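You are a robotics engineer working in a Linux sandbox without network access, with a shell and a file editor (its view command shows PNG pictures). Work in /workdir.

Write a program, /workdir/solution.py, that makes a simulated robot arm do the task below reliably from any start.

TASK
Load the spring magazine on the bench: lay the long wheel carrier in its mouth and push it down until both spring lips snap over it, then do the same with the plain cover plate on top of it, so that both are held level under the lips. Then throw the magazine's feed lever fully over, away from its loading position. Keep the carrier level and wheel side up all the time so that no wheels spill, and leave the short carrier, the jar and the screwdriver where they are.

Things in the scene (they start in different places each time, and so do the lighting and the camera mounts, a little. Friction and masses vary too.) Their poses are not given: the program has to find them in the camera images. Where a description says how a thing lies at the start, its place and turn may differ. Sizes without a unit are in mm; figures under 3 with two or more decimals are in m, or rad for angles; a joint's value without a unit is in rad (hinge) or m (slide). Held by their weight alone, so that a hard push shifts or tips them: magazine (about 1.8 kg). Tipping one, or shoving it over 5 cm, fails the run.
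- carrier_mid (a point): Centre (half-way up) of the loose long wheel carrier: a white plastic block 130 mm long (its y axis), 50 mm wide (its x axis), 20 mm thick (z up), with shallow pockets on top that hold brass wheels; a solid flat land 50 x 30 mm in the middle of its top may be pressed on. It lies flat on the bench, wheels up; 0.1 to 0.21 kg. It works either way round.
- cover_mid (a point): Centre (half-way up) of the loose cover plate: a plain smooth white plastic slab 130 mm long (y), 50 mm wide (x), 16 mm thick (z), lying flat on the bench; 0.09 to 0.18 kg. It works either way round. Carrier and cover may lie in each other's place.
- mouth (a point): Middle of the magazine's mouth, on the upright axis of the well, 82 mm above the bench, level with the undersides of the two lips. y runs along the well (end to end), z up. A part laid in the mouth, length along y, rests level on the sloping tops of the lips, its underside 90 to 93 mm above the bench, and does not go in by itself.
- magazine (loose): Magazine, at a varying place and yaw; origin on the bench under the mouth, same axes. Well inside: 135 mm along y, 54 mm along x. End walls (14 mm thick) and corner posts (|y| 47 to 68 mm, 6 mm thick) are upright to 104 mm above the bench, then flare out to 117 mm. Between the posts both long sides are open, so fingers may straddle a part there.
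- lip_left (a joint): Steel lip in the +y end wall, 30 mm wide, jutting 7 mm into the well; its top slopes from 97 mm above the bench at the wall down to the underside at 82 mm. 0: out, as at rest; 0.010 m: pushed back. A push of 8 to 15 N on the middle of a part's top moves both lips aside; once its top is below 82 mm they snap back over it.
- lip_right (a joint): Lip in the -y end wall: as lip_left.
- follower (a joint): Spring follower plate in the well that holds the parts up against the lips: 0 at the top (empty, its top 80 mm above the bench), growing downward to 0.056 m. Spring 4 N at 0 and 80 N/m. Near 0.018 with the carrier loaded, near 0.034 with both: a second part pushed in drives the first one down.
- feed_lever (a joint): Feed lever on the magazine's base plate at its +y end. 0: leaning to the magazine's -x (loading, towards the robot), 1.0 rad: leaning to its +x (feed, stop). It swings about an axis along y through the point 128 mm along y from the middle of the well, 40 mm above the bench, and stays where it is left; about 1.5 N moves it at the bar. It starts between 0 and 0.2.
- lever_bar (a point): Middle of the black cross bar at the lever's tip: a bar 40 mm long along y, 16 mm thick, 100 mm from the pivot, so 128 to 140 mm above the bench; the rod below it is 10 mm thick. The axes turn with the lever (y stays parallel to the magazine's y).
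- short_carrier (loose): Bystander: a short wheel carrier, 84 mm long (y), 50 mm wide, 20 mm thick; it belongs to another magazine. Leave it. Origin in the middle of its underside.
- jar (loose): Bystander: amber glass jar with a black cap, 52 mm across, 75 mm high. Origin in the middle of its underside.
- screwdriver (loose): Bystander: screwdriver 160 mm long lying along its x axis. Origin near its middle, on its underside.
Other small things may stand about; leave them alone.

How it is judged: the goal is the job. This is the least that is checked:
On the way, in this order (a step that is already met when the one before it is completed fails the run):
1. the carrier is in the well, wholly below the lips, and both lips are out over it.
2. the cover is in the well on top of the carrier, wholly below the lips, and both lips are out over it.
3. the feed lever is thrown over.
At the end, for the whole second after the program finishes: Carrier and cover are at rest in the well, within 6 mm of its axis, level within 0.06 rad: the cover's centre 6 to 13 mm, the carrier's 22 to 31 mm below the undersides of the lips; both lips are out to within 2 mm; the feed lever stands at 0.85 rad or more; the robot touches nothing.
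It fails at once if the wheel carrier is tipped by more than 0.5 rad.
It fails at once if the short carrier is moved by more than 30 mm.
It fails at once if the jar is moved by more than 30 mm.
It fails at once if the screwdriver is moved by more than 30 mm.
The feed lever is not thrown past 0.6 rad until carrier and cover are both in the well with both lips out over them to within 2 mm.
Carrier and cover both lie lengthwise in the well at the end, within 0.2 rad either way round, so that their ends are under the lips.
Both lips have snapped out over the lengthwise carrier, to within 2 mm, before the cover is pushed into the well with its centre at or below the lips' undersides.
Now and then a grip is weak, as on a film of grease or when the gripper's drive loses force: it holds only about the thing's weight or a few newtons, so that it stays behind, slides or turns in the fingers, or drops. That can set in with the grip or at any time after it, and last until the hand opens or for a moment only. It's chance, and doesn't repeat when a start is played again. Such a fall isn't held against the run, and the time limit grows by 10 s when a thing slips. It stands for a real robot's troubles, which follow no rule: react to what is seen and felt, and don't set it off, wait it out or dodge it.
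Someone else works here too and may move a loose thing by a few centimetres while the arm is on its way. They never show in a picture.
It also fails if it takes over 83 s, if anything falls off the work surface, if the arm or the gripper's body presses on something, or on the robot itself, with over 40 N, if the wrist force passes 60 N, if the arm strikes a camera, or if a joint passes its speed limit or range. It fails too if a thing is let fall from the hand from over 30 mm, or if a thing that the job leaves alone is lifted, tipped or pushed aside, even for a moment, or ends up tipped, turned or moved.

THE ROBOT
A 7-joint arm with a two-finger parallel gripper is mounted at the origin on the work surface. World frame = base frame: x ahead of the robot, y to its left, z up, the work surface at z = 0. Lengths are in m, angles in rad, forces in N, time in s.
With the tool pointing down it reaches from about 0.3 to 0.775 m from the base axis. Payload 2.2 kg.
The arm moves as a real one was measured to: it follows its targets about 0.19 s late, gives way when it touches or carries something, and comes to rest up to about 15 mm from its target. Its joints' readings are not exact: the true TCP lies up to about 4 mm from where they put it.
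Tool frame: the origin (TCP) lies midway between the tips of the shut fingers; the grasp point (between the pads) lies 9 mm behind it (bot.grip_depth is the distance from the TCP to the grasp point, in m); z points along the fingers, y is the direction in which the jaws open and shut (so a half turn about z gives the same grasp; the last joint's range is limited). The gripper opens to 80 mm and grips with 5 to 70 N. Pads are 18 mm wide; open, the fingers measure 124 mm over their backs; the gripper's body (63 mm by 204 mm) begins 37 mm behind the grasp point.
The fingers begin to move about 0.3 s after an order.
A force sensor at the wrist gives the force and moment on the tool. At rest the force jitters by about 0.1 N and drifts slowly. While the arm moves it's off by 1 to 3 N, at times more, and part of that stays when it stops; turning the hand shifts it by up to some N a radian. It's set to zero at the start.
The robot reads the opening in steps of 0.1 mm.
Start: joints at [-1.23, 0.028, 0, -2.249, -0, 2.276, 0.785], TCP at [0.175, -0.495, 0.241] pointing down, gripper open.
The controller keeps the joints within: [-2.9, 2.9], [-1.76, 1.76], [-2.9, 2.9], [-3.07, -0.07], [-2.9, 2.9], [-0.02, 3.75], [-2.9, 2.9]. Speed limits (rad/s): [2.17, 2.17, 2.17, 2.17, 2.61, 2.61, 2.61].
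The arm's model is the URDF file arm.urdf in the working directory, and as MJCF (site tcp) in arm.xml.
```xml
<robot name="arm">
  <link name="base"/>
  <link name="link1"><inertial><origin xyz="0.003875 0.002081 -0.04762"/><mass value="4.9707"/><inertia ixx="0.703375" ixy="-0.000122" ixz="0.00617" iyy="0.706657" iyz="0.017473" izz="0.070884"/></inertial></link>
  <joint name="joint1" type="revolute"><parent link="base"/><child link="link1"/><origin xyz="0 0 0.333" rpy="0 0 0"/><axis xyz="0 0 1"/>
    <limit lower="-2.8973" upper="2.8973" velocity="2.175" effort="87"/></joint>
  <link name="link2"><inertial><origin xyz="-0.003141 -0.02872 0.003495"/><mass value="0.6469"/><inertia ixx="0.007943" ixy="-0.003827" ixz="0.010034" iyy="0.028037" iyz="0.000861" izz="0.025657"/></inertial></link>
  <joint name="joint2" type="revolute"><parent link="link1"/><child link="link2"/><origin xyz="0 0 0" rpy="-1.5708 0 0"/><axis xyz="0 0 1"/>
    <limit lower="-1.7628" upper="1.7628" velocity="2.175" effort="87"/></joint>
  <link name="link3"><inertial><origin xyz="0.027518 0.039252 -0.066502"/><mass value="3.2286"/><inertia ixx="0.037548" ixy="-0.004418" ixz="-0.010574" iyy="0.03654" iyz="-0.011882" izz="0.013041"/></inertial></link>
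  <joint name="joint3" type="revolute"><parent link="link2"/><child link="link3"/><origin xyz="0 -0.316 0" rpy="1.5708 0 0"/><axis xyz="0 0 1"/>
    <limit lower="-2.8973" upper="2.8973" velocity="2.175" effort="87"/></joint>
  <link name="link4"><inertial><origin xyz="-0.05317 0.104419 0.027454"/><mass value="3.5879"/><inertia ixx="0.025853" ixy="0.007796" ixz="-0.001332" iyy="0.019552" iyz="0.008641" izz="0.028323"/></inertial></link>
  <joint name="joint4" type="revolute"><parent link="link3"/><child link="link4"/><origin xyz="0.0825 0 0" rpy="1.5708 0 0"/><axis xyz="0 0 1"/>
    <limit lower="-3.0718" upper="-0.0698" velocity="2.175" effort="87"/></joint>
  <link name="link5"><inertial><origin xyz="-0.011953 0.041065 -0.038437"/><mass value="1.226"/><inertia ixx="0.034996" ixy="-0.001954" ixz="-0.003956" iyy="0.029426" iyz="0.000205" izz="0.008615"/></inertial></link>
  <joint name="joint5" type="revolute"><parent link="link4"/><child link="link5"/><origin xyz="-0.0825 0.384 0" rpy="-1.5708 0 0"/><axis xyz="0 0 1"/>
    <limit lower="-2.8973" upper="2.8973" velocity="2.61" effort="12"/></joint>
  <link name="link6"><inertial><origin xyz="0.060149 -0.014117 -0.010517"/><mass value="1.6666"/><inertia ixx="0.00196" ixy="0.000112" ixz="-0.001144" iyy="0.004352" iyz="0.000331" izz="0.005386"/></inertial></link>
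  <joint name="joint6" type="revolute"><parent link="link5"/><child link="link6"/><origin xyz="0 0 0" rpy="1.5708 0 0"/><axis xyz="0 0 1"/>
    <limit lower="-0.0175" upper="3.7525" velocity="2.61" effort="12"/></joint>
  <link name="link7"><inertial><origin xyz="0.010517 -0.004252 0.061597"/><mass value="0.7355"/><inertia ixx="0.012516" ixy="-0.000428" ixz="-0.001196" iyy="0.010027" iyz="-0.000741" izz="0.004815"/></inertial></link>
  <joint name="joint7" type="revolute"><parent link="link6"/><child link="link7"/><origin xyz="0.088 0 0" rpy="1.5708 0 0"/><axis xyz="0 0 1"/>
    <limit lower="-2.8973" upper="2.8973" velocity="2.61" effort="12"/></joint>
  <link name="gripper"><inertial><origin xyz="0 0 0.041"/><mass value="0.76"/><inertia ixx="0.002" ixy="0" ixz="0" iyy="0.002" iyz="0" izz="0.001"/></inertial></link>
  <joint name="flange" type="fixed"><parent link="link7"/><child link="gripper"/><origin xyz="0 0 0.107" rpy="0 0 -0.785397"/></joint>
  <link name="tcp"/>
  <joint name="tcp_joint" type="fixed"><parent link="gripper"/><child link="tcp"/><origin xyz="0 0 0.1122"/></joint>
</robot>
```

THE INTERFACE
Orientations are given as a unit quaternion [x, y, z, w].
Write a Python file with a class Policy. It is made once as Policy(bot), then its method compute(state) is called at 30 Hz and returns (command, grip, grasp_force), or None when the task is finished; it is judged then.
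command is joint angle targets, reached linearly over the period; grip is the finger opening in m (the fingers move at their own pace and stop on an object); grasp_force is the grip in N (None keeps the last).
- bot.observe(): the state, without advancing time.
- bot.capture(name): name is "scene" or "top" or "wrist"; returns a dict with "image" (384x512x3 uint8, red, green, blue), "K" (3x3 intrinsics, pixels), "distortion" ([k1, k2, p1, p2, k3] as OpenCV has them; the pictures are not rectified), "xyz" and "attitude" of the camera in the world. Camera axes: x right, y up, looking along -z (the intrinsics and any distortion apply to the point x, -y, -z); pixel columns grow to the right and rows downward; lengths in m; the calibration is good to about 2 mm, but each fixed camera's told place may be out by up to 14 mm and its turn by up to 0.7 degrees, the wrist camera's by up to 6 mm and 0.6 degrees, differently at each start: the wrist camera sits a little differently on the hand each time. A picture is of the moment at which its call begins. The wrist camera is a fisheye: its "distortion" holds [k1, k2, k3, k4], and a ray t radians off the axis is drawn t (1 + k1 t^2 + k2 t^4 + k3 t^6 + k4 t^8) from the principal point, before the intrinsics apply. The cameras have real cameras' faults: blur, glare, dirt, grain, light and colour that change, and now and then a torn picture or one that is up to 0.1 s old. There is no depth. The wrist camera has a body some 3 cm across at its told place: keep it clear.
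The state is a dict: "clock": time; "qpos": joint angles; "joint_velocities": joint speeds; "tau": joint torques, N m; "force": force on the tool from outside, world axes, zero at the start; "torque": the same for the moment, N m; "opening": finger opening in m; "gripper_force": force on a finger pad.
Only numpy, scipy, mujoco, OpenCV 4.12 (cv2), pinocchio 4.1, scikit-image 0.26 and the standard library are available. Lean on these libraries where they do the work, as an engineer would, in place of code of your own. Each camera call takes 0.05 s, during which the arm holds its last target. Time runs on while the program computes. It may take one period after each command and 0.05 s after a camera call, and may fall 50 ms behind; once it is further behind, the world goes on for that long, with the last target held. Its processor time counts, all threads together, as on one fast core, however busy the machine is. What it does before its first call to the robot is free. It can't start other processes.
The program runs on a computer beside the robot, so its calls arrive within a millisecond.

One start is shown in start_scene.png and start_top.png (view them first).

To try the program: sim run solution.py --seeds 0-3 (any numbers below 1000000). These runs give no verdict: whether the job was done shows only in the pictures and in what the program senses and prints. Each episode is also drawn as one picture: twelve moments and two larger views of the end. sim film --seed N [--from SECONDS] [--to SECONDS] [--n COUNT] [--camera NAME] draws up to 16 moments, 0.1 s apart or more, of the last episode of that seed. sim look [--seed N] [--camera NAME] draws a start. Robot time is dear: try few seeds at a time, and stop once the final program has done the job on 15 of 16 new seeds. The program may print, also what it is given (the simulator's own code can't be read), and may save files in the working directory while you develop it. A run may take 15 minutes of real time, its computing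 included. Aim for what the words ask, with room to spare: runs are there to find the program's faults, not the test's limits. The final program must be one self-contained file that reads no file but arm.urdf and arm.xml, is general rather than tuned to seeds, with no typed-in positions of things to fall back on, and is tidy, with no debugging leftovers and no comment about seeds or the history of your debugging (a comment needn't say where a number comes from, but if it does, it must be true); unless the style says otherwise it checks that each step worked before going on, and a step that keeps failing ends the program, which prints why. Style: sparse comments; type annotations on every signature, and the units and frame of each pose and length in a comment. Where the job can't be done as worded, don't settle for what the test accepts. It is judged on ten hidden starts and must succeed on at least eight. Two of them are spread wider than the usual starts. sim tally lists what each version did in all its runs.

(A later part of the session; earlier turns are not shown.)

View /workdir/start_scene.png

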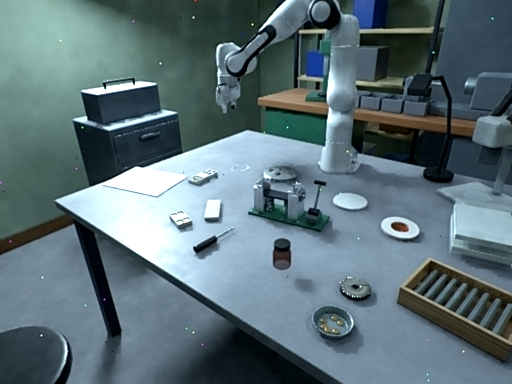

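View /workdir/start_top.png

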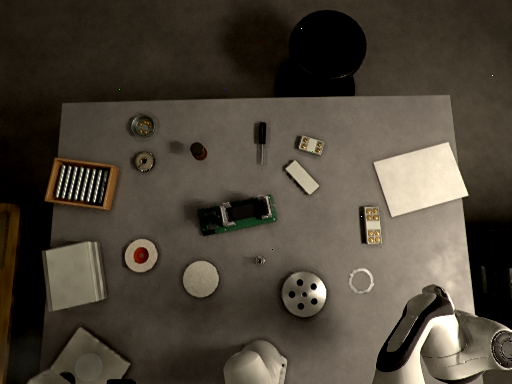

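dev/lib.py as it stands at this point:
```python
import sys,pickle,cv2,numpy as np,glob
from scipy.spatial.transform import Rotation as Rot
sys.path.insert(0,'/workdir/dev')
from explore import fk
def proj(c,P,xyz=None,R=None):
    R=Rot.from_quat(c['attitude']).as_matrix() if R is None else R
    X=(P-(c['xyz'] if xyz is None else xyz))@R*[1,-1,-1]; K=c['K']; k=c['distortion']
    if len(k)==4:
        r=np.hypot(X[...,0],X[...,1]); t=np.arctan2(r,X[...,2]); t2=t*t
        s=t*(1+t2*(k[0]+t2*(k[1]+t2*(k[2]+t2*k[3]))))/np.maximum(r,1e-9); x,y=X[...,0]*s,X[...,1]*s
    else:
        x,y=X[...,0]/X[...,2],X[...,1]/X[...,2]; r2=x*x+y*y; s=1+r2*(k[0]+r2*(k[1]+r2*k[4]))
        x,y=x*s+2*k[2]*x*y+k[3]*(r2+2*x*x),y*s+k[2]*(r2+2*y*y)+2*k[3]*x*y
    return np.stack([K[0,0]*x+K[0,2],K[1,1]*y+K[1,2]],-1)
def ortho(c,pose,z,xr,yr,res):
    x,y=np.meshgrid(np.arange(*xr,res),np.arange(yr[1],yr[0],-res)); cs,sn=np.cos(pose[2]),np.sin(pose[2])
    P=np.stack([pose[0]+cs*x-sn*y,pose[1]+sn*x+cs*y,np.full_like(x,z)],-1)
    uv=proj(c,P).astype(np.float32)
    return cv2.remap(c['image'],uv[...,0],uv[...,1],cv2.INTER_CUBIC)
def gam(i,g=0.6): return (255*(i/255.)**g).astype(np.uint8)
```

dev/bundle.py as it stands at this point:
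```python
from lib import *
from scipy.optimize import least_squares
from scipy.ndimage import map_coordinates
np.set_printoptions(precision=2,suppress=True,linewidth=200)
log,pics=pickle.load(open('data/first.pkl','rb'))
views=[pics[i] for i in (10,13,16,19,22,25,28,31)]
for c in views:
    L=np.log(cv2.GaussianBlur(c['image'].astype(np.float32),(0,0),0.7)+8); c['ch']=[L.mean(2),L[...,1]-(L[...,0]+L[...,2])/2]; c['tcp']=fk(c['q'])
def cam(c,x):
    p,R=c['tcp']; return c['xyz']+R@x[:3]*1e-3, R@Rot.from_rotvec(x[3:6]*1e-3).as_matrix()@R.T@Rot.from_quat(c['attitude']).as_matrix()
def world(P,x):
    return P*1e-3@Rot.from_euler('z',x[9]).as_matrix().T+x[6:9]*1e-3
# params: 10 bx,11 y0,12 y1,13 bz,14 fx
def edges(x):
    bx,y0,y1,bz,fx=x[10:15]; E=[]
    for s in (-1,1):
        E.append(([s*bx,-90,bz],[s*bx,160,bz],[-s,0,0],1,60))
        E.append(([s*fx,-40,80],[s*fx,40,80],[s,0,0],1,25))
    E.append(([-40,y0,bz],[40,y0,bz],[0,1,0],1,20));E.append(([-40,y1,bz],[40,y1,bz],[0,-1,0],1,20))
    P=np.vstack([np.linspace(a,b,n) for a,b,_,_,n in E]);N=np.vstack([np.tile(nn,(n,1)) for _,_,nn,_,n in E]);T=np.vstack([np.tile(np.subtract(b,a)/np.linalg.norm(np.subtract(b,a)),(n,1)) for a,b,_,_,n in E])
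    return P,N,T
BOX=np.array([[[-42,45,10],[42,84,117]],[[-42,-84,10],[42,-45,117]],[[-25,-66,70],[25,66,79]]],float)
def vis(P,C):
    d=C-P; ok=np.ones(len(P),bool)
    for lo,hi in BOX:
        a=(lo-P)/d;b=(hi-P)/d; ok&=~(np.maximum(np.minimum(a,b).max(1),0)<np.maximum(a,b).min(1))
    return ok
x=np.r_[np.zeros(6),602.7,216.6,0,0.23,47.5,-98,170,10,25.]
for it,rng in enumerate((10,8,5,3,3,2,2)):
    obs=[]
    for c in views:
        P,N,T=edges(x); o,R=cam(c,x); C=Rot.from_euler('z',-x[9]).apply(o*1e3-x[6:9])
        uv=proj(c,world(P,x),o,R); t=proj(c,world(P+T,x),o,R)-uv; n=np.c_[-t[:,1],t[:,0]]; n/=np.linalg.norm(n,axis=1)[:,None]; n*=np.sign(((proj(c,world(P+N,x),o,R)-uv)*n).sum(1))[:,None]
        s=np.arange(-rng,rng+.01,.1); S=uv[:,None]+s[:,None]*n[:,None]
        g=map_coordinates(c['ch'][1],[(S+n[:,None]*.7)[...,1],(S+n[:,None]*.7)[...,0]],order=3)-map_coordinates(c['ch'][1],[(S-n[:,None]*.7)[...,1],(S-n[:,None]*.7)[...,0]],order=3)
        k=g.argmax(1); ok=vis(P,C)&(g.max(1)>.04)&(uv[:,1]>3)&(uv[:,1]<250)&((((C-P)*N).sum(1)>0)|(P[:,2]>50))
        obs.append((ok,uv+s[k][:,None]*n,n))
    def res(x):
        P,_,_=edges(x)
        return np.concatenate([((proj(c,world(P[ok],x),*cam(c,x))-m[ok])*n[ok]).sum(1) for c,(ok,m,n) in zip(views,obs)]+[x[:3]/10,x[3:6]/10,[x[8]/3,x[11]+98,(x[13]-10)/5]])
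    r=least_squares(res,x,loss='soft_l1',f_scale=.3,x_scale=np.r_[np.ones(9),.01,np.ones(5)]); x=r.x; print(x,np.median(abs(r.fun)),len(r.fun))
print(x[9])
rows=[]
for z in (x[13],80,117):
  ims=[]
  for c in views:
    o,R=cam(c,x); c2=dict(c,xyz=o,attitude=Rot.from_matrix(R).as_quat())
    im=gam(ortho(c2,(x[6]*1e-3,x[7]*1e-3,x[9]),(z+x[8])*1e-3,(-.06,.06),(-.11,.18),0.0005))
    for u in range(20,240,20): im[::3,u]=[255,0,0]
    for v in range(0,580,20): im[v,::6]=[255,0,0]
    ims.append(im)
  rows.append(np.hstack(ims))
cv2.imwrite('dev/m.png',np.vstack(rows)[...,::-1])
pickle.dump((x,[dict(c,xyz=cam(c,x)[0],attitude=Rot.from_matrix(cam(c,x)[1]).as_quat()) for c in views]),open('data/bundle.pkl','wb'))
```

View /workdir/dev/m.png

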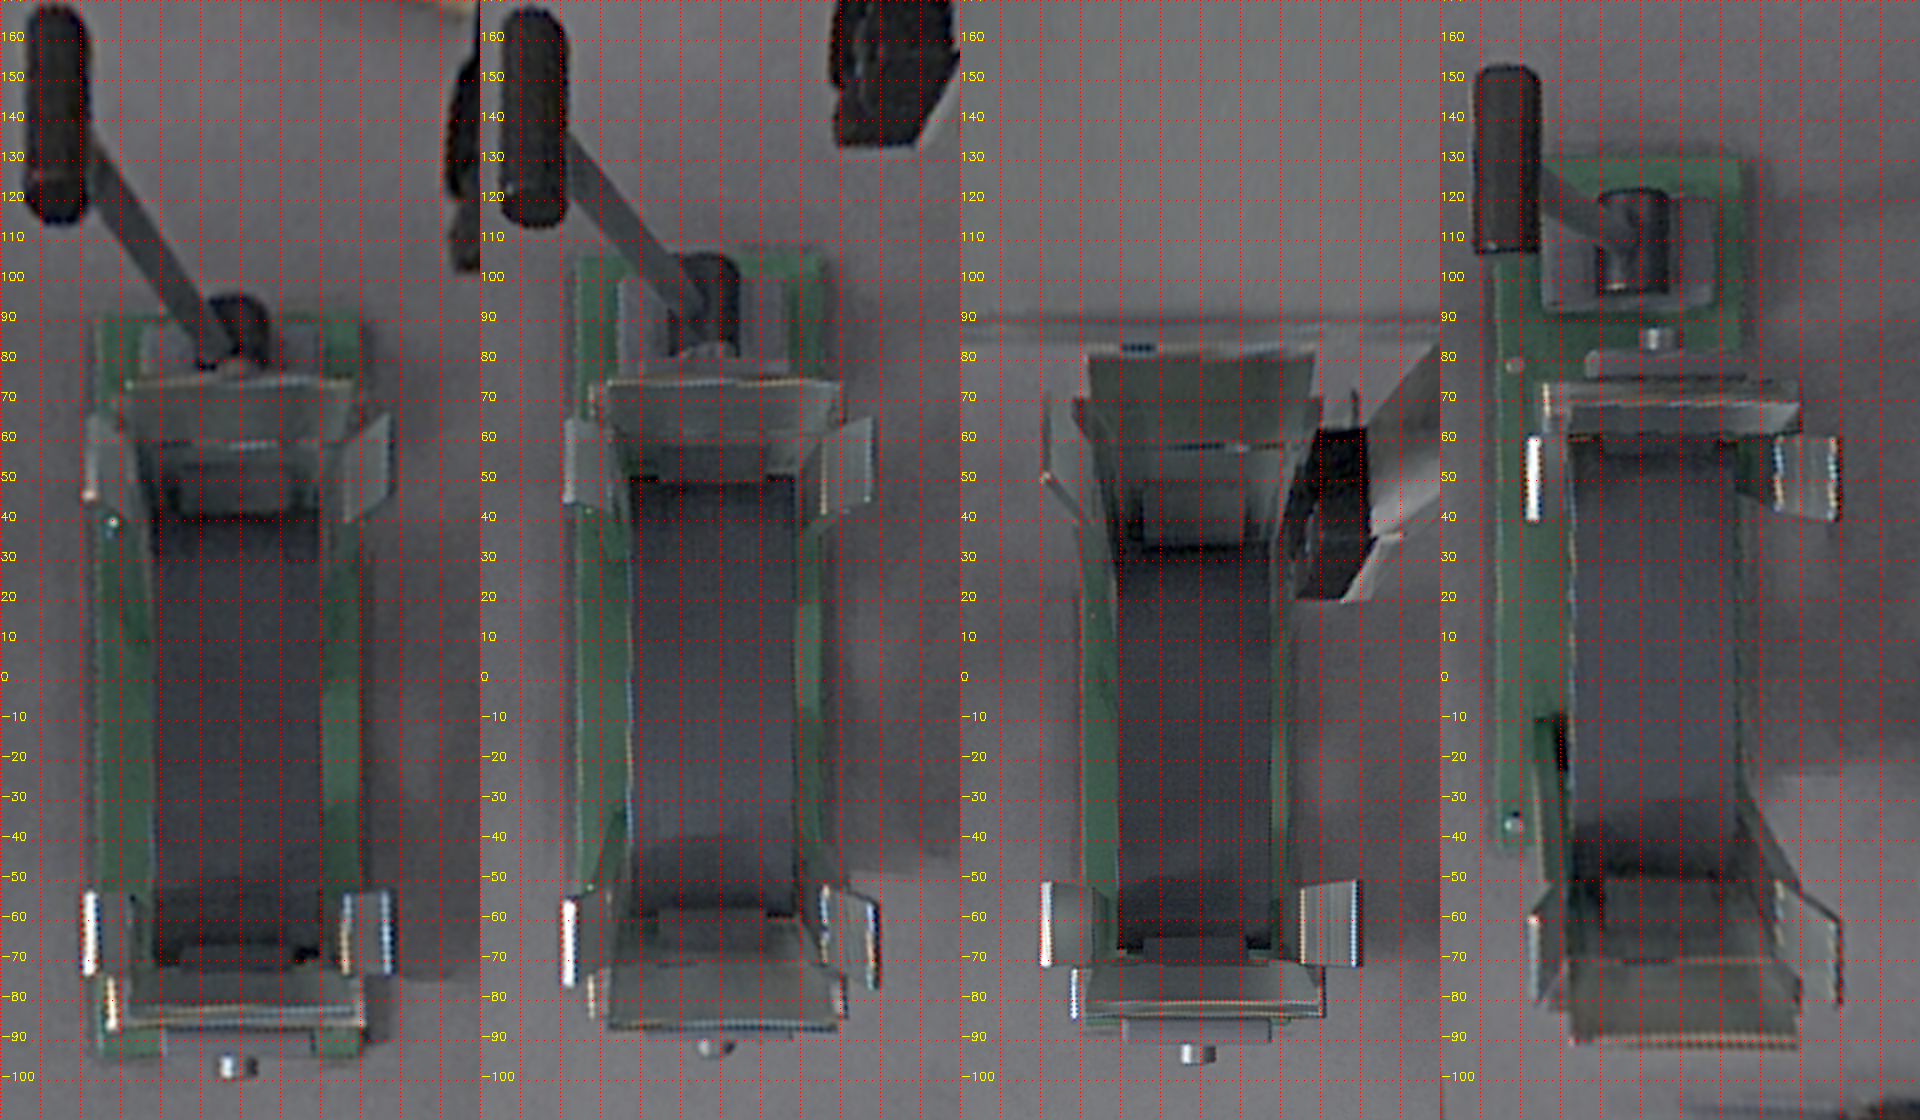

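```bash
cd /workdir; cp data/bundle.pkl data/bundle0.pkl; python3 - <<'E'
s=open('dev/bundle.py').read()
s=s.replace("x=np.r_[np.zeros(6),602.7,216.6,0,0.23,47.5,-98,170,10,25.]","""x0,v0=pickle.load(open('data/bundle0.pkl','rb'))
PK={0:[(90,893,-1,-47),(90,974,-1,-67.5),(386,892,1,-47),(386,973,1,-67.5),(88,497,-1,47),(90,418,-1,67.5),(390,492,1,47),(388,415,1,67.5)],
1:[(569,900,-1,-47),(569,986,-1,-67.5),(873,902,1,-47),(873,988,1,-67.5),(568,501,-1,47),(568,421,-1,67.5),(872,500,1,47),(872,419,1,67.5)],
3:[(1046,884,-1,-47),(1046,964,-1,-67.5),(1357,882,1,-47),(1357,964,1,-67.5),(1045,476,-1,47),(1047,393,-1,67.5)],
7:[(1533,520,-1,47),(1533,437,-1,67.5),(1834,519,1,47),(1834,437,1,67.5),(1533,915,-1,-47),(1534,1000,-1,-67.5),(1838,922,1,-47),(1838,1004,1,-67.5)]}
PU={i:proj(v0[i],world(np.array([[(u%480-240)/4,170-v/4,116] for u,v,_,_ in L]),x0)) for i,L in PK.items()}
def pres(x): return [(proj(views[i],world(np.array([[s*x[15],y,x[16]] for _,_,s,y in L]),x),*cam(views[i],x))-PU[i]).ravel()*2 for i,L in PK.items()]
x=np.r_[np.zeros(6),598.5,218,0,0.212,49,-95,170,10,25.,37,117]""")
s=s.replace("[x[8]/3,x[11]+98,(x[13]-10)/5]])","[x[8]/3,x[16]-117]]+pres(x))").replace("np.ones(5)]","np.ones(7)]").replace("(10,8,5,3,3,2,2)","(5,3,3,2,2)").replace("print(x[9])","print(x[9],pres(x))")
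open('dev/bundle.py','w').write(s)
E
python3 dev/bundle.py; cat > dev/a5.py <<'E'
from lib import *
x,views=pickle.load(open('data/bundle.pkl','rb'))
log,pics=pickle.load(open('data/first.pkl','rb'))
im=np.median([v['image'] for v in views],0).astype(np.uint8)
a=cv2.resize(gam(im[235:315,150:400]),None,fx=7,fy=7,interpolation=cv2.INTER_CUBIC)
b=cv2.resize(gam(pics[35]['image'][235:315,150:400]),None,fx=7,fy=7,interpolation=cv2.INTER_CUBIC)
c=cv2.resize(gam(pics[5]['image'][235:315,150:400]),None,fx=7,fy=7,interpolation=cv2.INTER_CUBIC)
v=views[0];p,R=fk(v['q'])
for img,w in((a,.04),(b,0.)):
  for s in(-1,1):
    for P in ([.009,s*w,0],[-.009,s*w,0],[.009,s*w,-.0176],[-.009,s*w,-.0176]):
        uv=(proj(v,p+R@P)-[150,235]+.5)*7; cv2.circle(img,tuple(uv.astype(int)),3,(255,0,0),-1)
cv2.imwrite('dev/m.png',np.vstack([a,b,c])[...,::-1])
E
python3 dev/a5.py
```

View /workdir/dev/m.png

```text
[  2.14   2.79  -1.53  -5.64   4.33   4.66 598.35 217.08  -0.07   0.22  47.62 -99.   168.05  16.23  24.6   36.2  121.3 ] 0.2234625056153567 921
[   2.12    2.85   -1.78   -5.36    4.62    5.33  598.37  217.06    0.08    0.22   47.65 -101.07  168.15   16.14   24.61   36.22  121.33] 0.22817596499844742 912
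[   2.15    2.84   -1.68   -5.41    4.5     5.29  598.37  217.06   -0.02    0.22   47.66 -100.33  168.16   16.1    24.62   36.22  121.34] 0.2064104757115124 917
[   2.14    2.84   -1.68   -5.37    4.51    5.22  598.37  217.07   -0.01    0.22   47.65 -100.39  168.15   16.09   24.61   36.22  121.32] 0.204032446515545 913
[   2.15    2.84   -1.71   -5.38    4.47    5.24  598.37  217.07    0.03    0.22   47.66 -100.32  168.16   16.08   24.61   36.22  121.32] 0.20231504373081455 914
0.2156302302913068 [array([-0.36,  2.73, -0.2 ,  0.99, -2.14,  2.26, -2.15,  0.55, -1.  , -0.24, -0.44,  1.63, -0.27, -1.94, -0.89,  0.63]), array([-0.11,  0.52, -0.07,  0.36, -0.35,  1.45, -0.42,  1.21, -0.58, -1.95, -0.83,  0.98, -0.43, -2.37, -0.31,  0.05]), array([-0.33,  1.03,  0.07, -5.32, -0.18, -0.49, -0.22, -5.17, -0.72, -2.19,  0.11, -0.42]), array([ 0.69,  1.62,  0.82,  0.16,  1.3 ,  2.11,  1.69,  0.35,  0.6 ,  0.06,  0.12,  0.1 ,  0.15, -2.37, -0.22, -1.14])]
```

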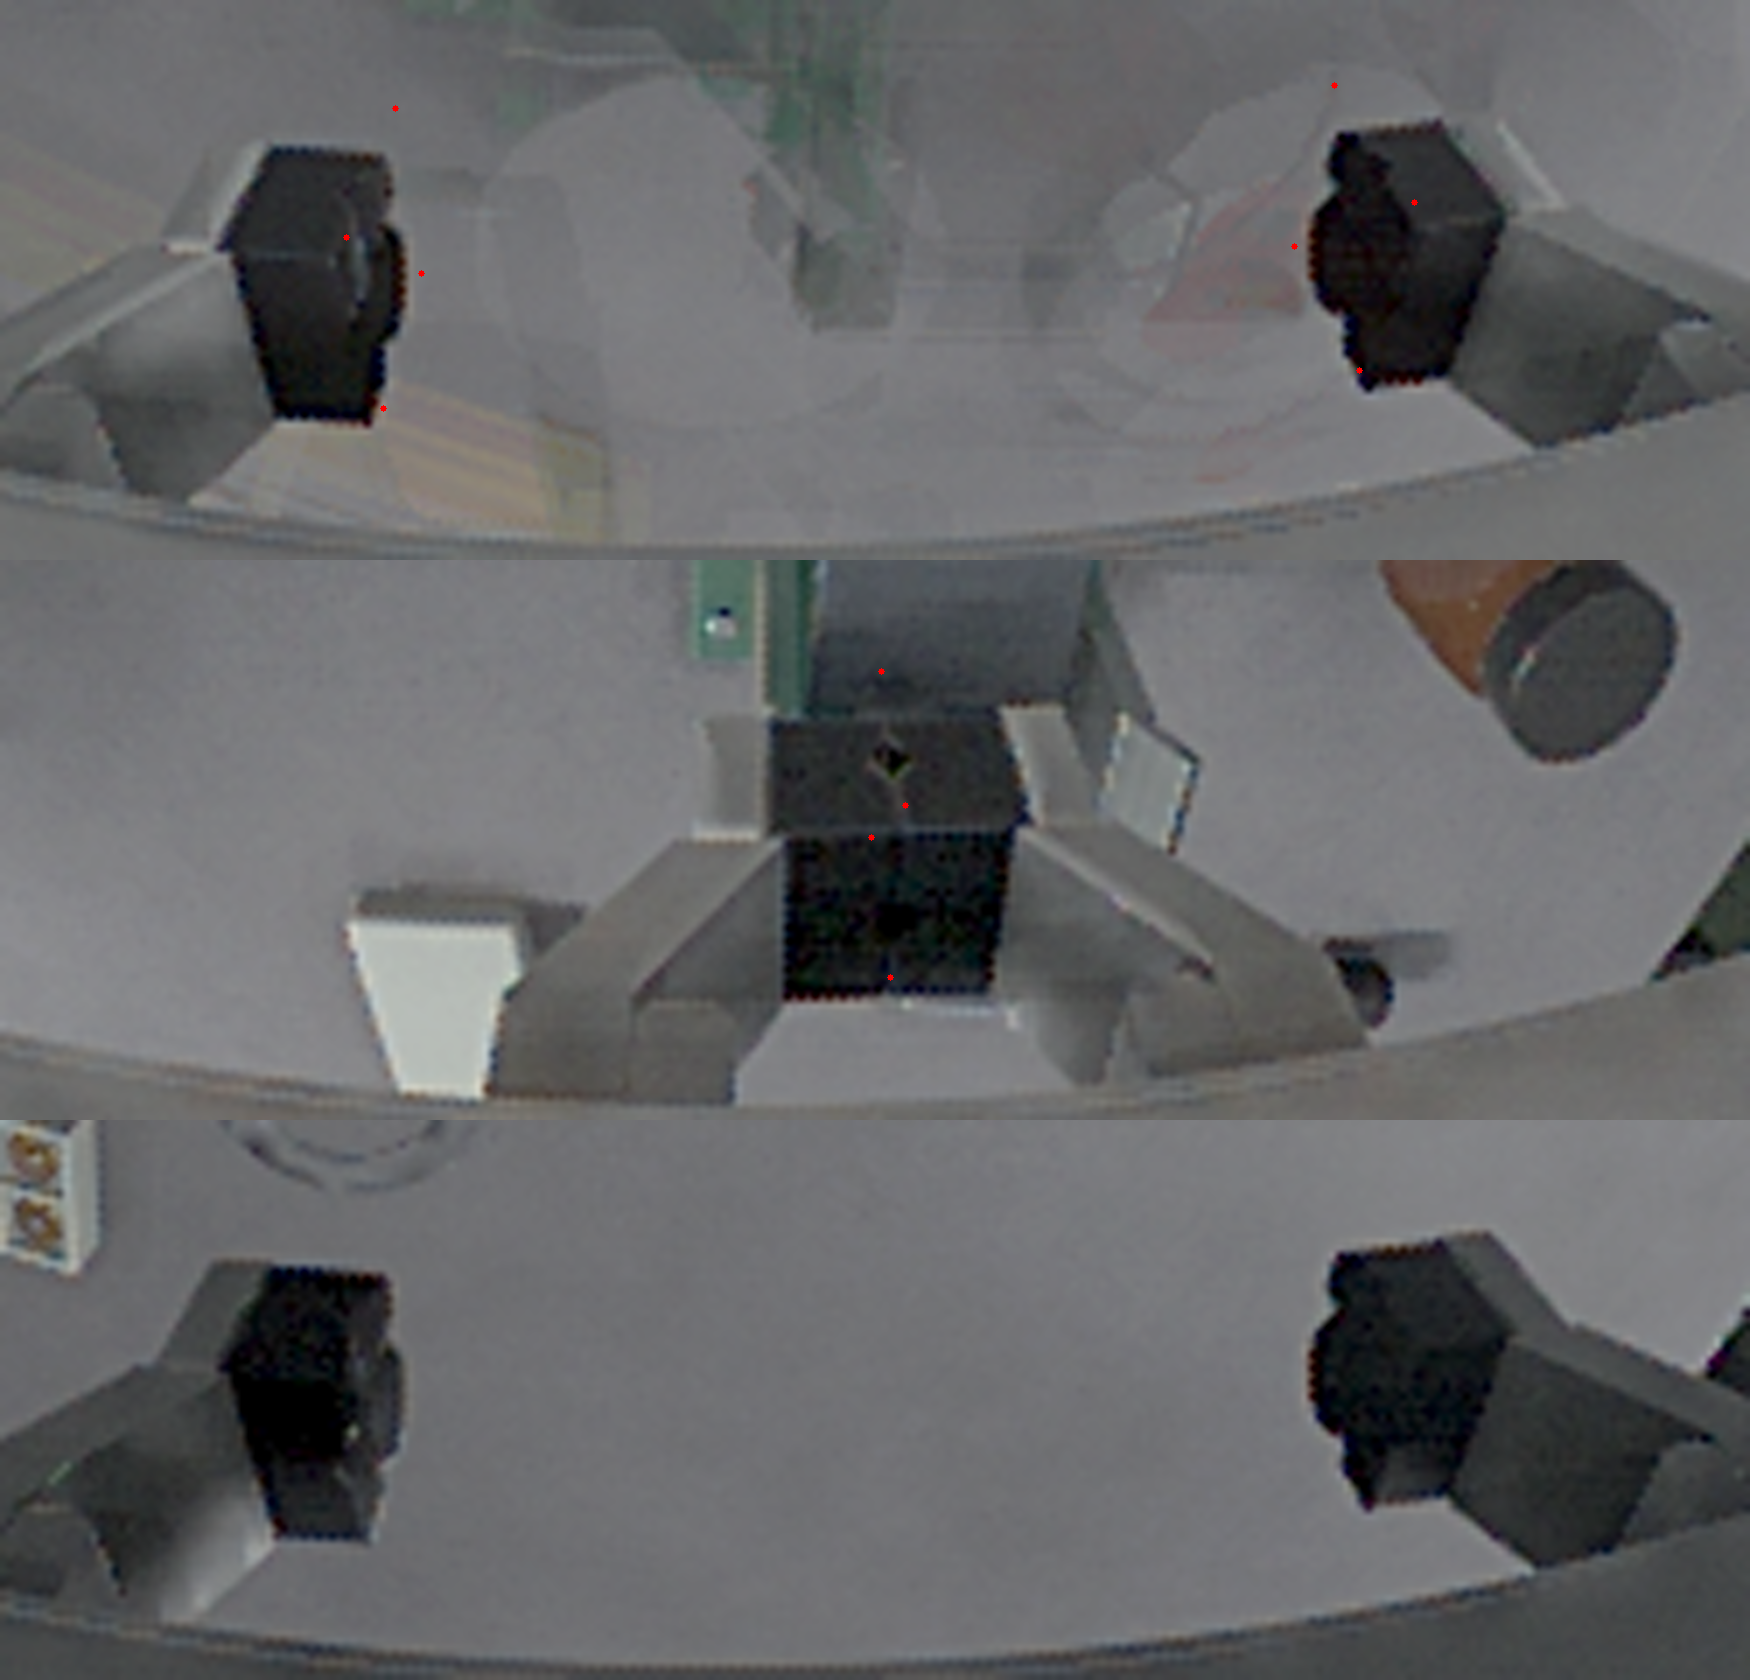

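```bash
cd /workdir; python3 - <<'E'
s=open('dev/bundle.py').read()
s=s.replace("[s*fx,-40,80],[s*fx,40,80]","[s*fx,-40,80-x[17]],[s*fx,40,80-x[17]]").replace("37,117]","37,117,0]").replace("np.ones(7)]","np.ones(8)]")
s=s.replace("[x[8]/3,x[16]-117]]","[x[8]*10,(x[16]-117)*10,x[17]/5]]").replace("x[:3]/10","x[:3]/100")
open('dev/bundle.py','w').write(s)
E
python3 dev/bundle.py | cut -c1-200 | tail -2; python3 dev/a5.py
cat > dev/armsim.py <<'E'
import numpy as np, mujoco, pickle
class Sim:
    def __init__(s,q,x):
        s.m=mujoco.MjModel.from_xml_path('/workdir/arm.xml'); s.m.opt.gravity[:]=0; s.m.opt.timestep=1/300; s.d=mujoco.MjData(s.m); s.d.qpos[:]=q
        s.x=x; s.m.dof_frictionloss[:]=np.abs(x[5:12]); s.m.dof_solimp[:,:2]=.9999; s.m.dof_solref[:,0]=.007; s.m.dof_damping[:]=[4,6,5,5,3,2,1]; s.h=[(0,np.array(q))]; s.J=np.zeros((6,7)); s.F=np.zeros(3); mujoco.mj_forward(s.m,s.d)
    def step(s,c,T=1/30):
        x=s.x; d=s.d; s.h.append((d.time+1/30,np.array(c))); ts=[h[0] for h in s.h[-12:]]; cs=np.array([h[1] for h in s.h[-12:]])
        for i in range(round(T*300)):
            k=np.interp(d.time-x[4],ts,np.arange(len(ts))); a=int(k); b=min(a+1,len(ts)-1); e=cs[a]+(k-a)*(cs[b]-cs[a])-d.qpos
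            mujoco.mj_jacSite(s.m,d,s.J[:3],s.J[3:],0); J=s.J
            d.qfrc_applied[:]=J.T@(np.repeat(x[:2],3)*(J@e)-np.repeat(x[2:4],3)*(J@d.qvel))+np.array([40,30,50,25,35,25,10])*e-x[12:19]+J[:3].T@s.F
            mujoco.mj_step(s.m,d)
if __name__=='__main__':
    from scipy.optimize import least_squares
    np.set_printoptions(precision=3,suppress=True,linewidth=200)
    log,_=pickle.load(open('/workdir/data/first.pkl','rb')); log=log[:650]
    def f(x):
        s=Sim(log[0][0]['qpos'],x); r=[]
        for (st,c),(s2,_) in zip(log,log[1:]):
            s.step(c,s2['clock']-st['clock']); r.append(s.d.qpos-s2['qpos'])
        return np.ravel(r)
    x=np.r_[400,10,37,1,0.1,1,.75,.5,1,.2,.8,.27,0.1,-1.,-.1,1,.01,.4,-.05]
    r=least_squares(f,x,diff_step=.03,x_scale=np.abs(x)+.05,max_nfev=15); print(r.x,np.std(r.fun.reshape(-1,7),0)*1e3); np.save('/workdir/data/arm.npy',r.x)
E
time python3 dev/armsim.py
```

View /workdir/dev/m.png

```text
[   2.21    2.76    2.6    -5.5     4.35    4.72  598.33  217.05    0.      0.22   47.64 -100.35  168.15   11.89   24.63   36.23  117.      4.02] 0.21544603643892205 906
0.21615724920611 [array([-0.2 ,  2.75, -0.04,  1.01, -2.01,  2.27, -2.01,  0.56, -0.86, -0.27, -0.3 ,  1.59, -0.15, -1.96, -0.76,  0.6 ]), array([-0.08,  0.61, -0.04,  0.45, -0.36,  1.53, -0.43,  1.29
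[390.727  16.915  41.887   2.432   0.07    0.958   1.084   0.538   0.629   0.272   0.827   0.301  -0.047  -1.382  -0.237   1.221   0.041   0.508  -0.014] [2.027 1.859 2.752 2.583 2.1   2.542 1.137]

real	0m36.175s
user	0m39.393s
sys	0m0.064s
```

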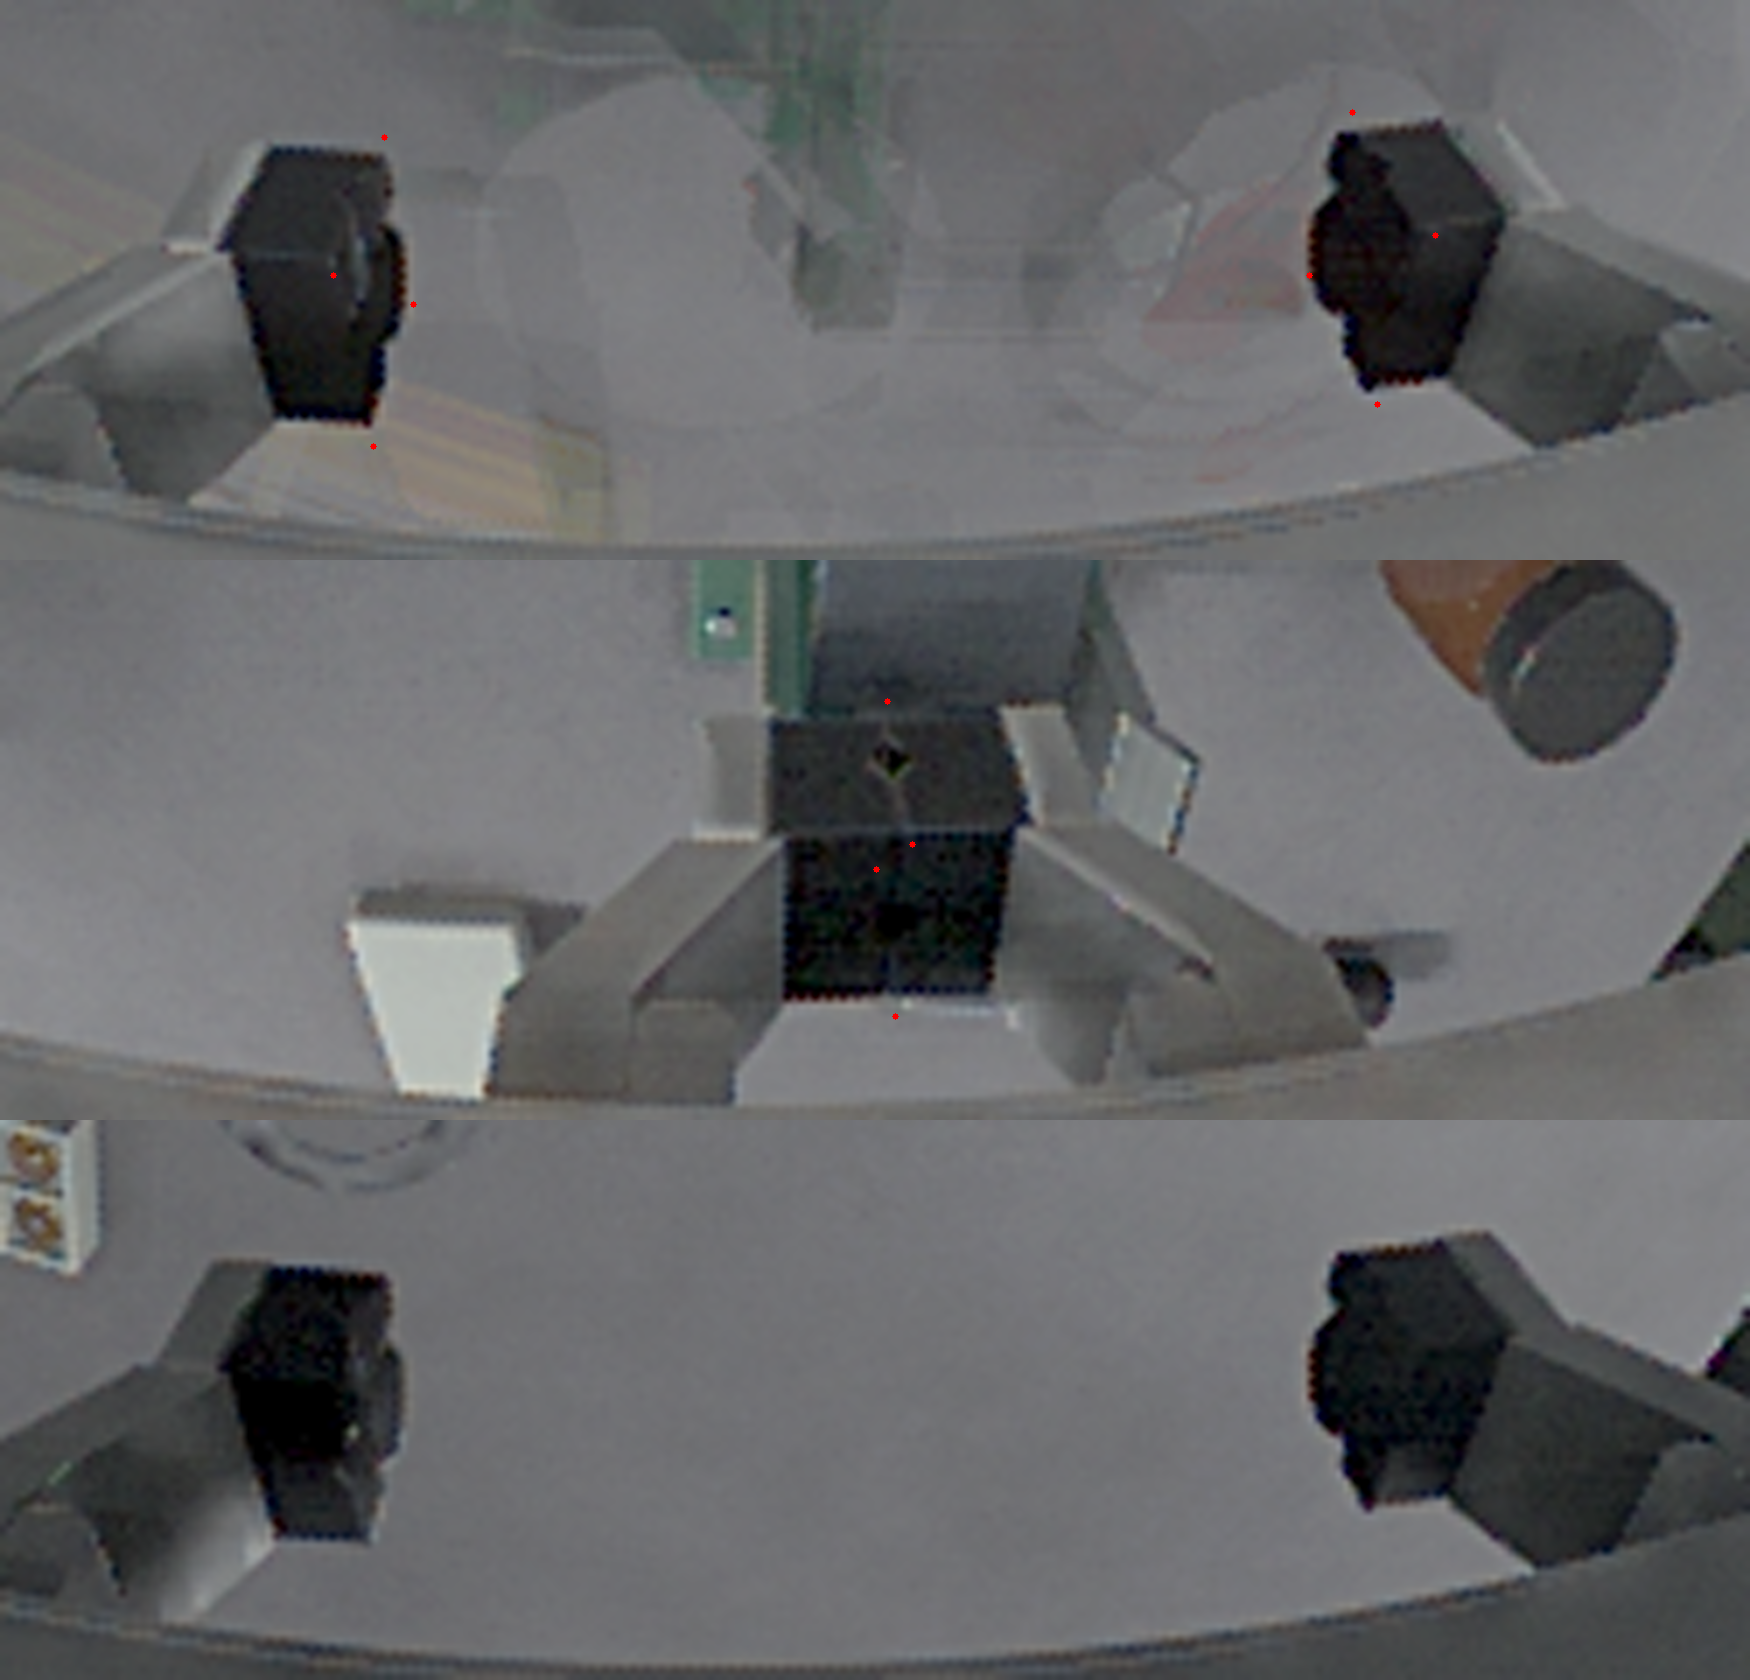

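```bash
cd /workdir; cat > dev/p1_core.py <<'E'
"""Load the wheel carrier and the cover into the spring magazine, then throw its feed lever.

Lengths are in m, angles in rad, forces in N and times in s, unless a comment says mm.
A pose is a 4x4 matrix. Frames:
  world     the robot's base, z up, the bench at z = 0
  tool      at the TCP, z along the fingers, y along the jaws' travel, x towards the wrist camera
  part      at the middle of the part's top face, y along its length, z up
  magazine  on the bench under the mouth, y along the well towards the lever, z up
A stance is the tool's [x, y, z, yaw, pitch] in the world; at pitch 0 the tool points down.
"""
from collections import deque
from typing import Any, Generator, NamedTuple, Sequence

import cv2
import mujoco
import numpy as np
from scipy import ndimage
from scipy.optimize import least_squares
from scipy.spatial.transform import Rotation

cv2.setNumThreads(1)

Array = np.ndarray
Steps = Generator[None, None, Any]  # an action that yields once per control period
DT = 1 / 30
MM = 1e-3


class Failure(Exception):
    """The job cannot go on."""


class Setback(Exception):
    """An attempt went wrong and may be repeated."""


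# ---------------------------------------------------------------- geometry

def make_pose(xyz: Sequence[float], rotvec: Sequence[float] = (0, 0, 0)) -> Array:
    pose = np.eye(4)
    pose[:3, :3] = cv2.Rodrigues(np.array(rotvec, float))[0]
    pose[:3, 3] = xyz
    return pose


def transform(pose: Array, points: Array | Sequence[float]) -> Array:
    return np.asarray(points) @ pose[:3, :3].T + pose[:3, 3]


def yaw_of(pose: Array) -> float:
    return float(np.arctan2(-pose[0, 1], pose[1, 1]))


def tilt_of(pose: Array) -> float:
    return float(np.arccos(min(1.0, abs(pose[2, 2]))))


def stance_pose(stance: Array) -> Array:
    rotation = Rotation.from_euler("ZYX", [stance[3], stance[4], np.pi])
    return make_pose(stance[:3], rotation.as_rotvec())


def hidden(eye: Array, points: Array, boxes: Array) -> Array:
    """Which lines of sight cross a box; eye, points and [low, high] corners share one frame."""
    ray = points - eye + 1e-12
    blocked = np.zeros(len(points), bool)
    for low, high in boxes:
        a, b = (low - eye) / ray, (high - eye) / ray
        blocked |= np.minimum(a, b).max(1).clip(0) < np.maximum(a, b).min(1).clip(max=1)
    return blocked


E
cat > dev/p3_arm.py <<'E'
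# ---------------------------------------------------------------- arm

class Arm:
    """Follows a stance, making up for the soft joint servo's lag, friction and sag."""

    # Servo model: joint-space plus tool-space gains, and joint friction in N m.
    JOINT_STIFFNESS = np.diag([40.0, 30, 50, 25, 35, 25, 10])
    JOINT_DAMPING = np.diag([4.0, 6, 5, 5, 3, 2, 1])
    TOOL_STIFFNESS = np.diag([400.0] * 3 + [15] * 3)
    TOOL_DAMPING = np.diag([37.0] * 3 + [2] * 3)
    FRICTION = np.array([0.9, 1.0, 0.5, 0.6, 0.2, 0.75, 0.27])
    DELAY = 4  # periods from a reference to the matching joint reading

    def __init__(self, state: dict) -> None:
        self.model = mujoco.MjModel.from_xml_path("arm.xml")
        self.model.opt.gravity[:] = 0
        self.data = mujoco.MjData(self.model)
        self.state = state
        self.history = deque([np.array(state["qpos"])] * self.DELAY, maxlen=self.DELAY)
        pose = self.tool
        self.stance = np.r_[pose[:3, 3], np.arctan2(pose[1, 0], pose[0, 0]), 0.0]
        self.history.extend([self.inverse(self.stance)] * self.DELAY)
        self.trim = np.zeros(7)  # integral torque, N m
        self.press = 0.0  # extra downward force; while it acts, the height is left to the load
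        self.grip, self.grip_force = 0.08, 40.0

    def forward(self, q: Array) -> tuple[Array, Array]:
        """Tool pose and Jacobian in the world."""
        self.data.qpos[:] = q
        mujoco.mj_kinematics(self.model, self.data)
        mujoco.mj_comPos(self.model, self.data)
        pose, jacobian = np.eye(4), np.zeros((6, 7))
        pose[:3, :3], pose[:3, 3] = self.data.site_xmat[0].reshape(3, 3), self.data.site_xpos[0]
        mujoco.mj_jacSite(self.model, self.data, jacobian[:3], jacobian[3:], 0)
        return pose, jacobian

    def inverse(self, stance: Array) -> Array:
        """Joint angles for a stance, with joint 3 kept at zero."""
        goal, q = stance_pose(stance), self.history[-1].copy()
        q[2] = 0.0
        free = [0, 1, 3, 4, 5, 6]
        for _ in range(40):
            pose, jacobian = self.forward(q)
            turn = Rotation.from_matrix(goal[:3, :3] @ pose[:3, :3].T).as_rotvec()
            error = np.r_[goal[:3, 3] - pose[:3, 3], turn]
            if np.abs(error).max() < 1e-7:
                return q
            q[free] += np.linalg.solve(jacobian[:, free], error).clip(-0.4, 0.4)
        raise Failure(f"the place {np.round(stance[:3], 3)} is out of reach")

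    @property
    def tool(self) -> Array:
        """Measured tool pose in the world."""
        return self.forward(self.state["qpos"])[0]

    @property
    def force(self) -> Array:
        """Outside force on the tool, world axes."""
        return np.asarray(self.state["force"])

    def command(self) -> Array:
        q = self.inverse(self.stance)
        speed = (q - self.history[-1]) / DT
        acceleration = (q - 2 * self.history[-1] + self.history[-2]) / DT ** 2
        error = self.history[0] - self.state["qpos"]
        self.history.append(q)
        jacobian = self.forward(q)[1]
        stiffness = self.JOINT_STIFFNESS + jacobian.T @ self.TOOL_STIFFNESS @ jacobian
        damping = self.JOINT_DAMPING + jacobian.T @ self.TOOL_DAMPING @ jacobian
        if self.press:
            error -= np.linalg.pinv(jacobian)[:, 2] * (jacobian[2] @ error)
        correction = stiffness @ error.clip(-0.02, 0.02)
        calm = 1 / (1 + (np.abs(speed).max() / 0.3) ** 2)
        self.trim = (self.trim + 3.5 * DT * calm * correction).clip(-5, 5)
        inertial = np.zeros(7)
        self.data.qvel[:], self.data.qacc[:] = speed, acceleration.clip(-6, 6)
        mujoco.mj_comVel(self.model, self.data)
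        mujoco.mj_rne(self.model, self.data, 1, inertial)
        torque = (inertial + damping @ speed + self.FRICTION * np.tanh(speed / 0.01)
                  + 0.6 * correction + self.trim - self.press * jacobian[2])
        limits = self.model.jnt_range
        return (q + np.linalg.solve(stiffness, torque)).clip(limits[:, 0] + 0.03, limits[:, 1] - 0.03)

    def wait(self, seconds: float) -> Steps:
        for _ in range(round(seconds / DT)):
            yield

    def move(self, goal: Array, speed: float = 0.35) -> Steps:
        """Minimum-jerk straight move to a stance, at no more than a mean speed in m/s."""
        start = self.stance
        self.inverse(goal)
        swing = np.arctan2(goal[1], goal[0]) - np.arctan2(start[1], start[0])
        turn = max(abs(swing) * 1.3, abs(goal[3] - start[3] - swing), abs(goal[4] - start[4]) * 2)
        distance = np.linalg.norm(goal[:3] - start[:3])
        duration = max(0.2, distance / speed, 2.2 * distance ** 0.5, turn / 1.05, turn ** 0.5)
        for u in np.linspace(0, 1, int(duration / DT) + 2)[1:]:
            self.stance = start + (goal - start) * u ** 3 * (10 - 15 * u + 6 * u * u)
            yield

    def settle(self, tolerance: float = 0.0012, timeout: float = 1.2) -> Steps:
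        yield from self.wait(0.2)
        for _ in range(round(timeout / DT)):
            if (np.linalg.norm(self.tool[:3, 3] - self.stance[:3]) < tolerance
                    and np.abs(self.state["joint_velocities"]).max() < 0.02):
                return
            yield


E
cat > dev/t_arm.py <<'E'
import sys; sys.path.insert(0,'dev')
exec(open('dev/p1_core.py').read()+open('dev/p3_arm.py').read())
from armsim import Sim
import time
np.set_printoptions(precision=1,suppress=True,linewidth=200)
for trial in range(3):
    x=np.load('data/arm.npy'); x[5:12]*=[1,.65,1.4][trial]; x[4]+=[0,.02,-.01][trial]
    s=Sim([-1.23,0.028,0,-2.249,0,2.276,0.785],x)
    st=lambda:dict(qpos=s.d.qpos.copy(),joint_velocities=s.d.qvel.copy(),force=np.zeros(3))
    a=Arm(st()); mx=0;vm=0;cpu=[]
    def run(g):
        global mx,vm
        for _ in g:
            t=time.time();c=a.command();cpu.append(time.time()-t); s.step(c); a.state=st(); vm=max(vm,np.abs(s.d.qvel).max())
            mx=max(mx,np.linalg.norm(a.tool[:3,3]-a.forward(a.history[0])[0][:3,3]))
    for g,sp in [([.45,-.15,.34,0,0],.35),([.55,.2,.2,1.7,0],.35),([.5,-.3,.14,-1,0],.35),([.5,-.3,.06,-1,0],.2),([.504,-.298,.06,-1.02,0],.2),([.504,-.298,.005,-1.02,0],.1),([.504,-.298,.14,-1.02,0],.2),([.55,.2,.14,1.7,0],.35),([.553,.198,.14,1.7,0],.35),([.553,.198,.095,1.7,0],.06)]:
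        mx=vm=0;t0=s.d.time; run(a.move(np.array(g),sp)); t1=s.d.time; run(a.settle()); T=a.tool
        print('move %.2f settle %.2f'%(t1-t0,s.d.time-t1),(T[:3,3]-g[:3])*1e3,Rotation.from_matrix(T[:3,:3]@stance_pose(np.array(g))[:3,:3].T).as_rotvec()*1e3,'max %.1f vmax %.2f'%(mx*1e3,vm))
    mx=0;run(a.wait(4));print('hold',mx*1e3,np.mean(cpu))
E
python3 dev/t_arm.py
```

```text
move 1.50 settle 0.53 [ 0.1 -0.9 -0.7] [-0.3  1.  -3.7] max 7.4 vmax 1.23
move 1.40 settle 1.03 [-0.8 -0.1  0.8] [-0.4  0.7 -2.5] max 6.9 vmax 1.37
move 1.73 settle 0.90 [-0.2 -0.5 -0.9] [-0.7 -1.9  1.5] max 6.8 vmax 1.89
move 0.63 settle 0.20 [-0.2 -0.4  1.1] [ 3.1  3.9 -0. ] max 2.8 vmax 0.53
move 0.23 settle 1.23 [-1.  -0.1  0.6] [-0.5  3.3 -0.5] max 3.1 vmax 0.27
move 0.57 settle 0.87 [ 0.4 -0.2  0. ] [-1.1 -1.7  0. ] max 6.6 vmax 0.48
move 0.83 settle 0.87 [-0.7  0.4  0.8] [-0.2 -0.5  0.1] max 8.3 vmax 0.70
move 1.77 settle 0.90 [ 1.   0.3 -0.4] [1. 0. 0.] max 6.0 vmax 1.89
move 0.23 settle 0.73 [-1.1  0.   0.4] [-0.4 -0.8  0.6] max 1.5 vmax 0.04
move 0.77 settle 0.20 [-0.1  0.3  0.6] [-0.8 -0.2  0.6] max 2.3 vmax 0.25
hold 0.6726579119242547 0.00029372228808959575
move 1.50 settle 1.40 [-1.1  0.4 -0.8] [-0.7 -1.1  0.2] max 4.9 vmax 1.24
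move 1.40 settle 0.40 [-0.4 -0.1  0.2] [ 1.2 -1.5 -0.7] max 5.9 vmax 1.39
move 1.73 settle 0.37 [-0.5  0.1  0.6] [ 1.4  3.1 -0.9] max 3.7 vmax 1.89
move 0.63 settle 1.40 [-0.9  0.6  1.1] [-0.2  0.2  0.3] max 4.1 vmax 0.55
move 0.23 settle 0.87 [ 0.2  0.1 -0.2] [ 1.   0.9 -1.5] max 2.4 vmax 0.21
move 0.57 settle 1.40 [-0.6  0.4  1.1] [0.3 0.3 0.2] max 3.5 vmax 0.45
move 0.83 settle 1.40 [ 1.1 -0.7 -0.6] [-1.4 -2.4  0.2] max 4.9 vmax 0.73
move 1.77 settle 0.30 [-0.3 -0.5  1. ] [-1.2  3.9  1. ] max 4.5 vmax 1.89
move 0.23 settle 0.20 [-0.3 -1.   0.5] [ 1.4  0.8 -3.3] max 1.3 vmax 0.07
move 0.77 settle 0.20 [ 1.   0.3 -0.2] [ 1.9 -3.2 -1.9] max 2.6 vmax 0.23
hold 1.097336653219844 0.0002942850560317805
move 1.50 settle 0.50 [-0.6 -0.6 -0.9] [-1.8 -2.7 -5.3] max 9.8 vmax 1.22
move 1.40 settle 0.93 [ 0.3 -0.1  0.8] [-0.4  1.1 -1.4] max 10.4 vmax 1.37
move 1.73 settle 0.77 [ 0.  -0.1  0.6] [-3.6 -3.5  2.6] max 8.3 vmax 1.90
move 0.63 settle 0.40 [ 0.5 -0.8  0.6] [ 5.4 12.5  0.3] max 3.5 vmax 0.54
move 0.23 settle 0.37 [ 0.3 -0.5  1.1] [ 1.8  0.4 -7.8] max 2.1 vmax 0.25
move 0.57 settle 0.67 [-0.9  0.3  0.5] [-2.1 -6.7 -1.4] max 5.4 vmax 0.41
move 0.83 settle 0.80 [ 0.4 -0.7 -0.6] [ 1.9  1.4 -0.4] max 4.7 vmax 0.68
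move 1.77 settle 1.07 [ 0.1  0.  -0.2] [ 0.3 -2.  -0.8] max 11.1 vmax 1.88
move 0.23 settle 1.40 [ 1.1  0.2 -1.9] [-1.7  3.6  3.7] max 2.7 vmax 0.17
move 0.77 settle 0.80 [-0.1 -0.2 -0.4] [ 1.3 -5.1 -0. ] max 5.1 vmax 0.20
hold 0.6885764901448924 0.00023078881262245118
```

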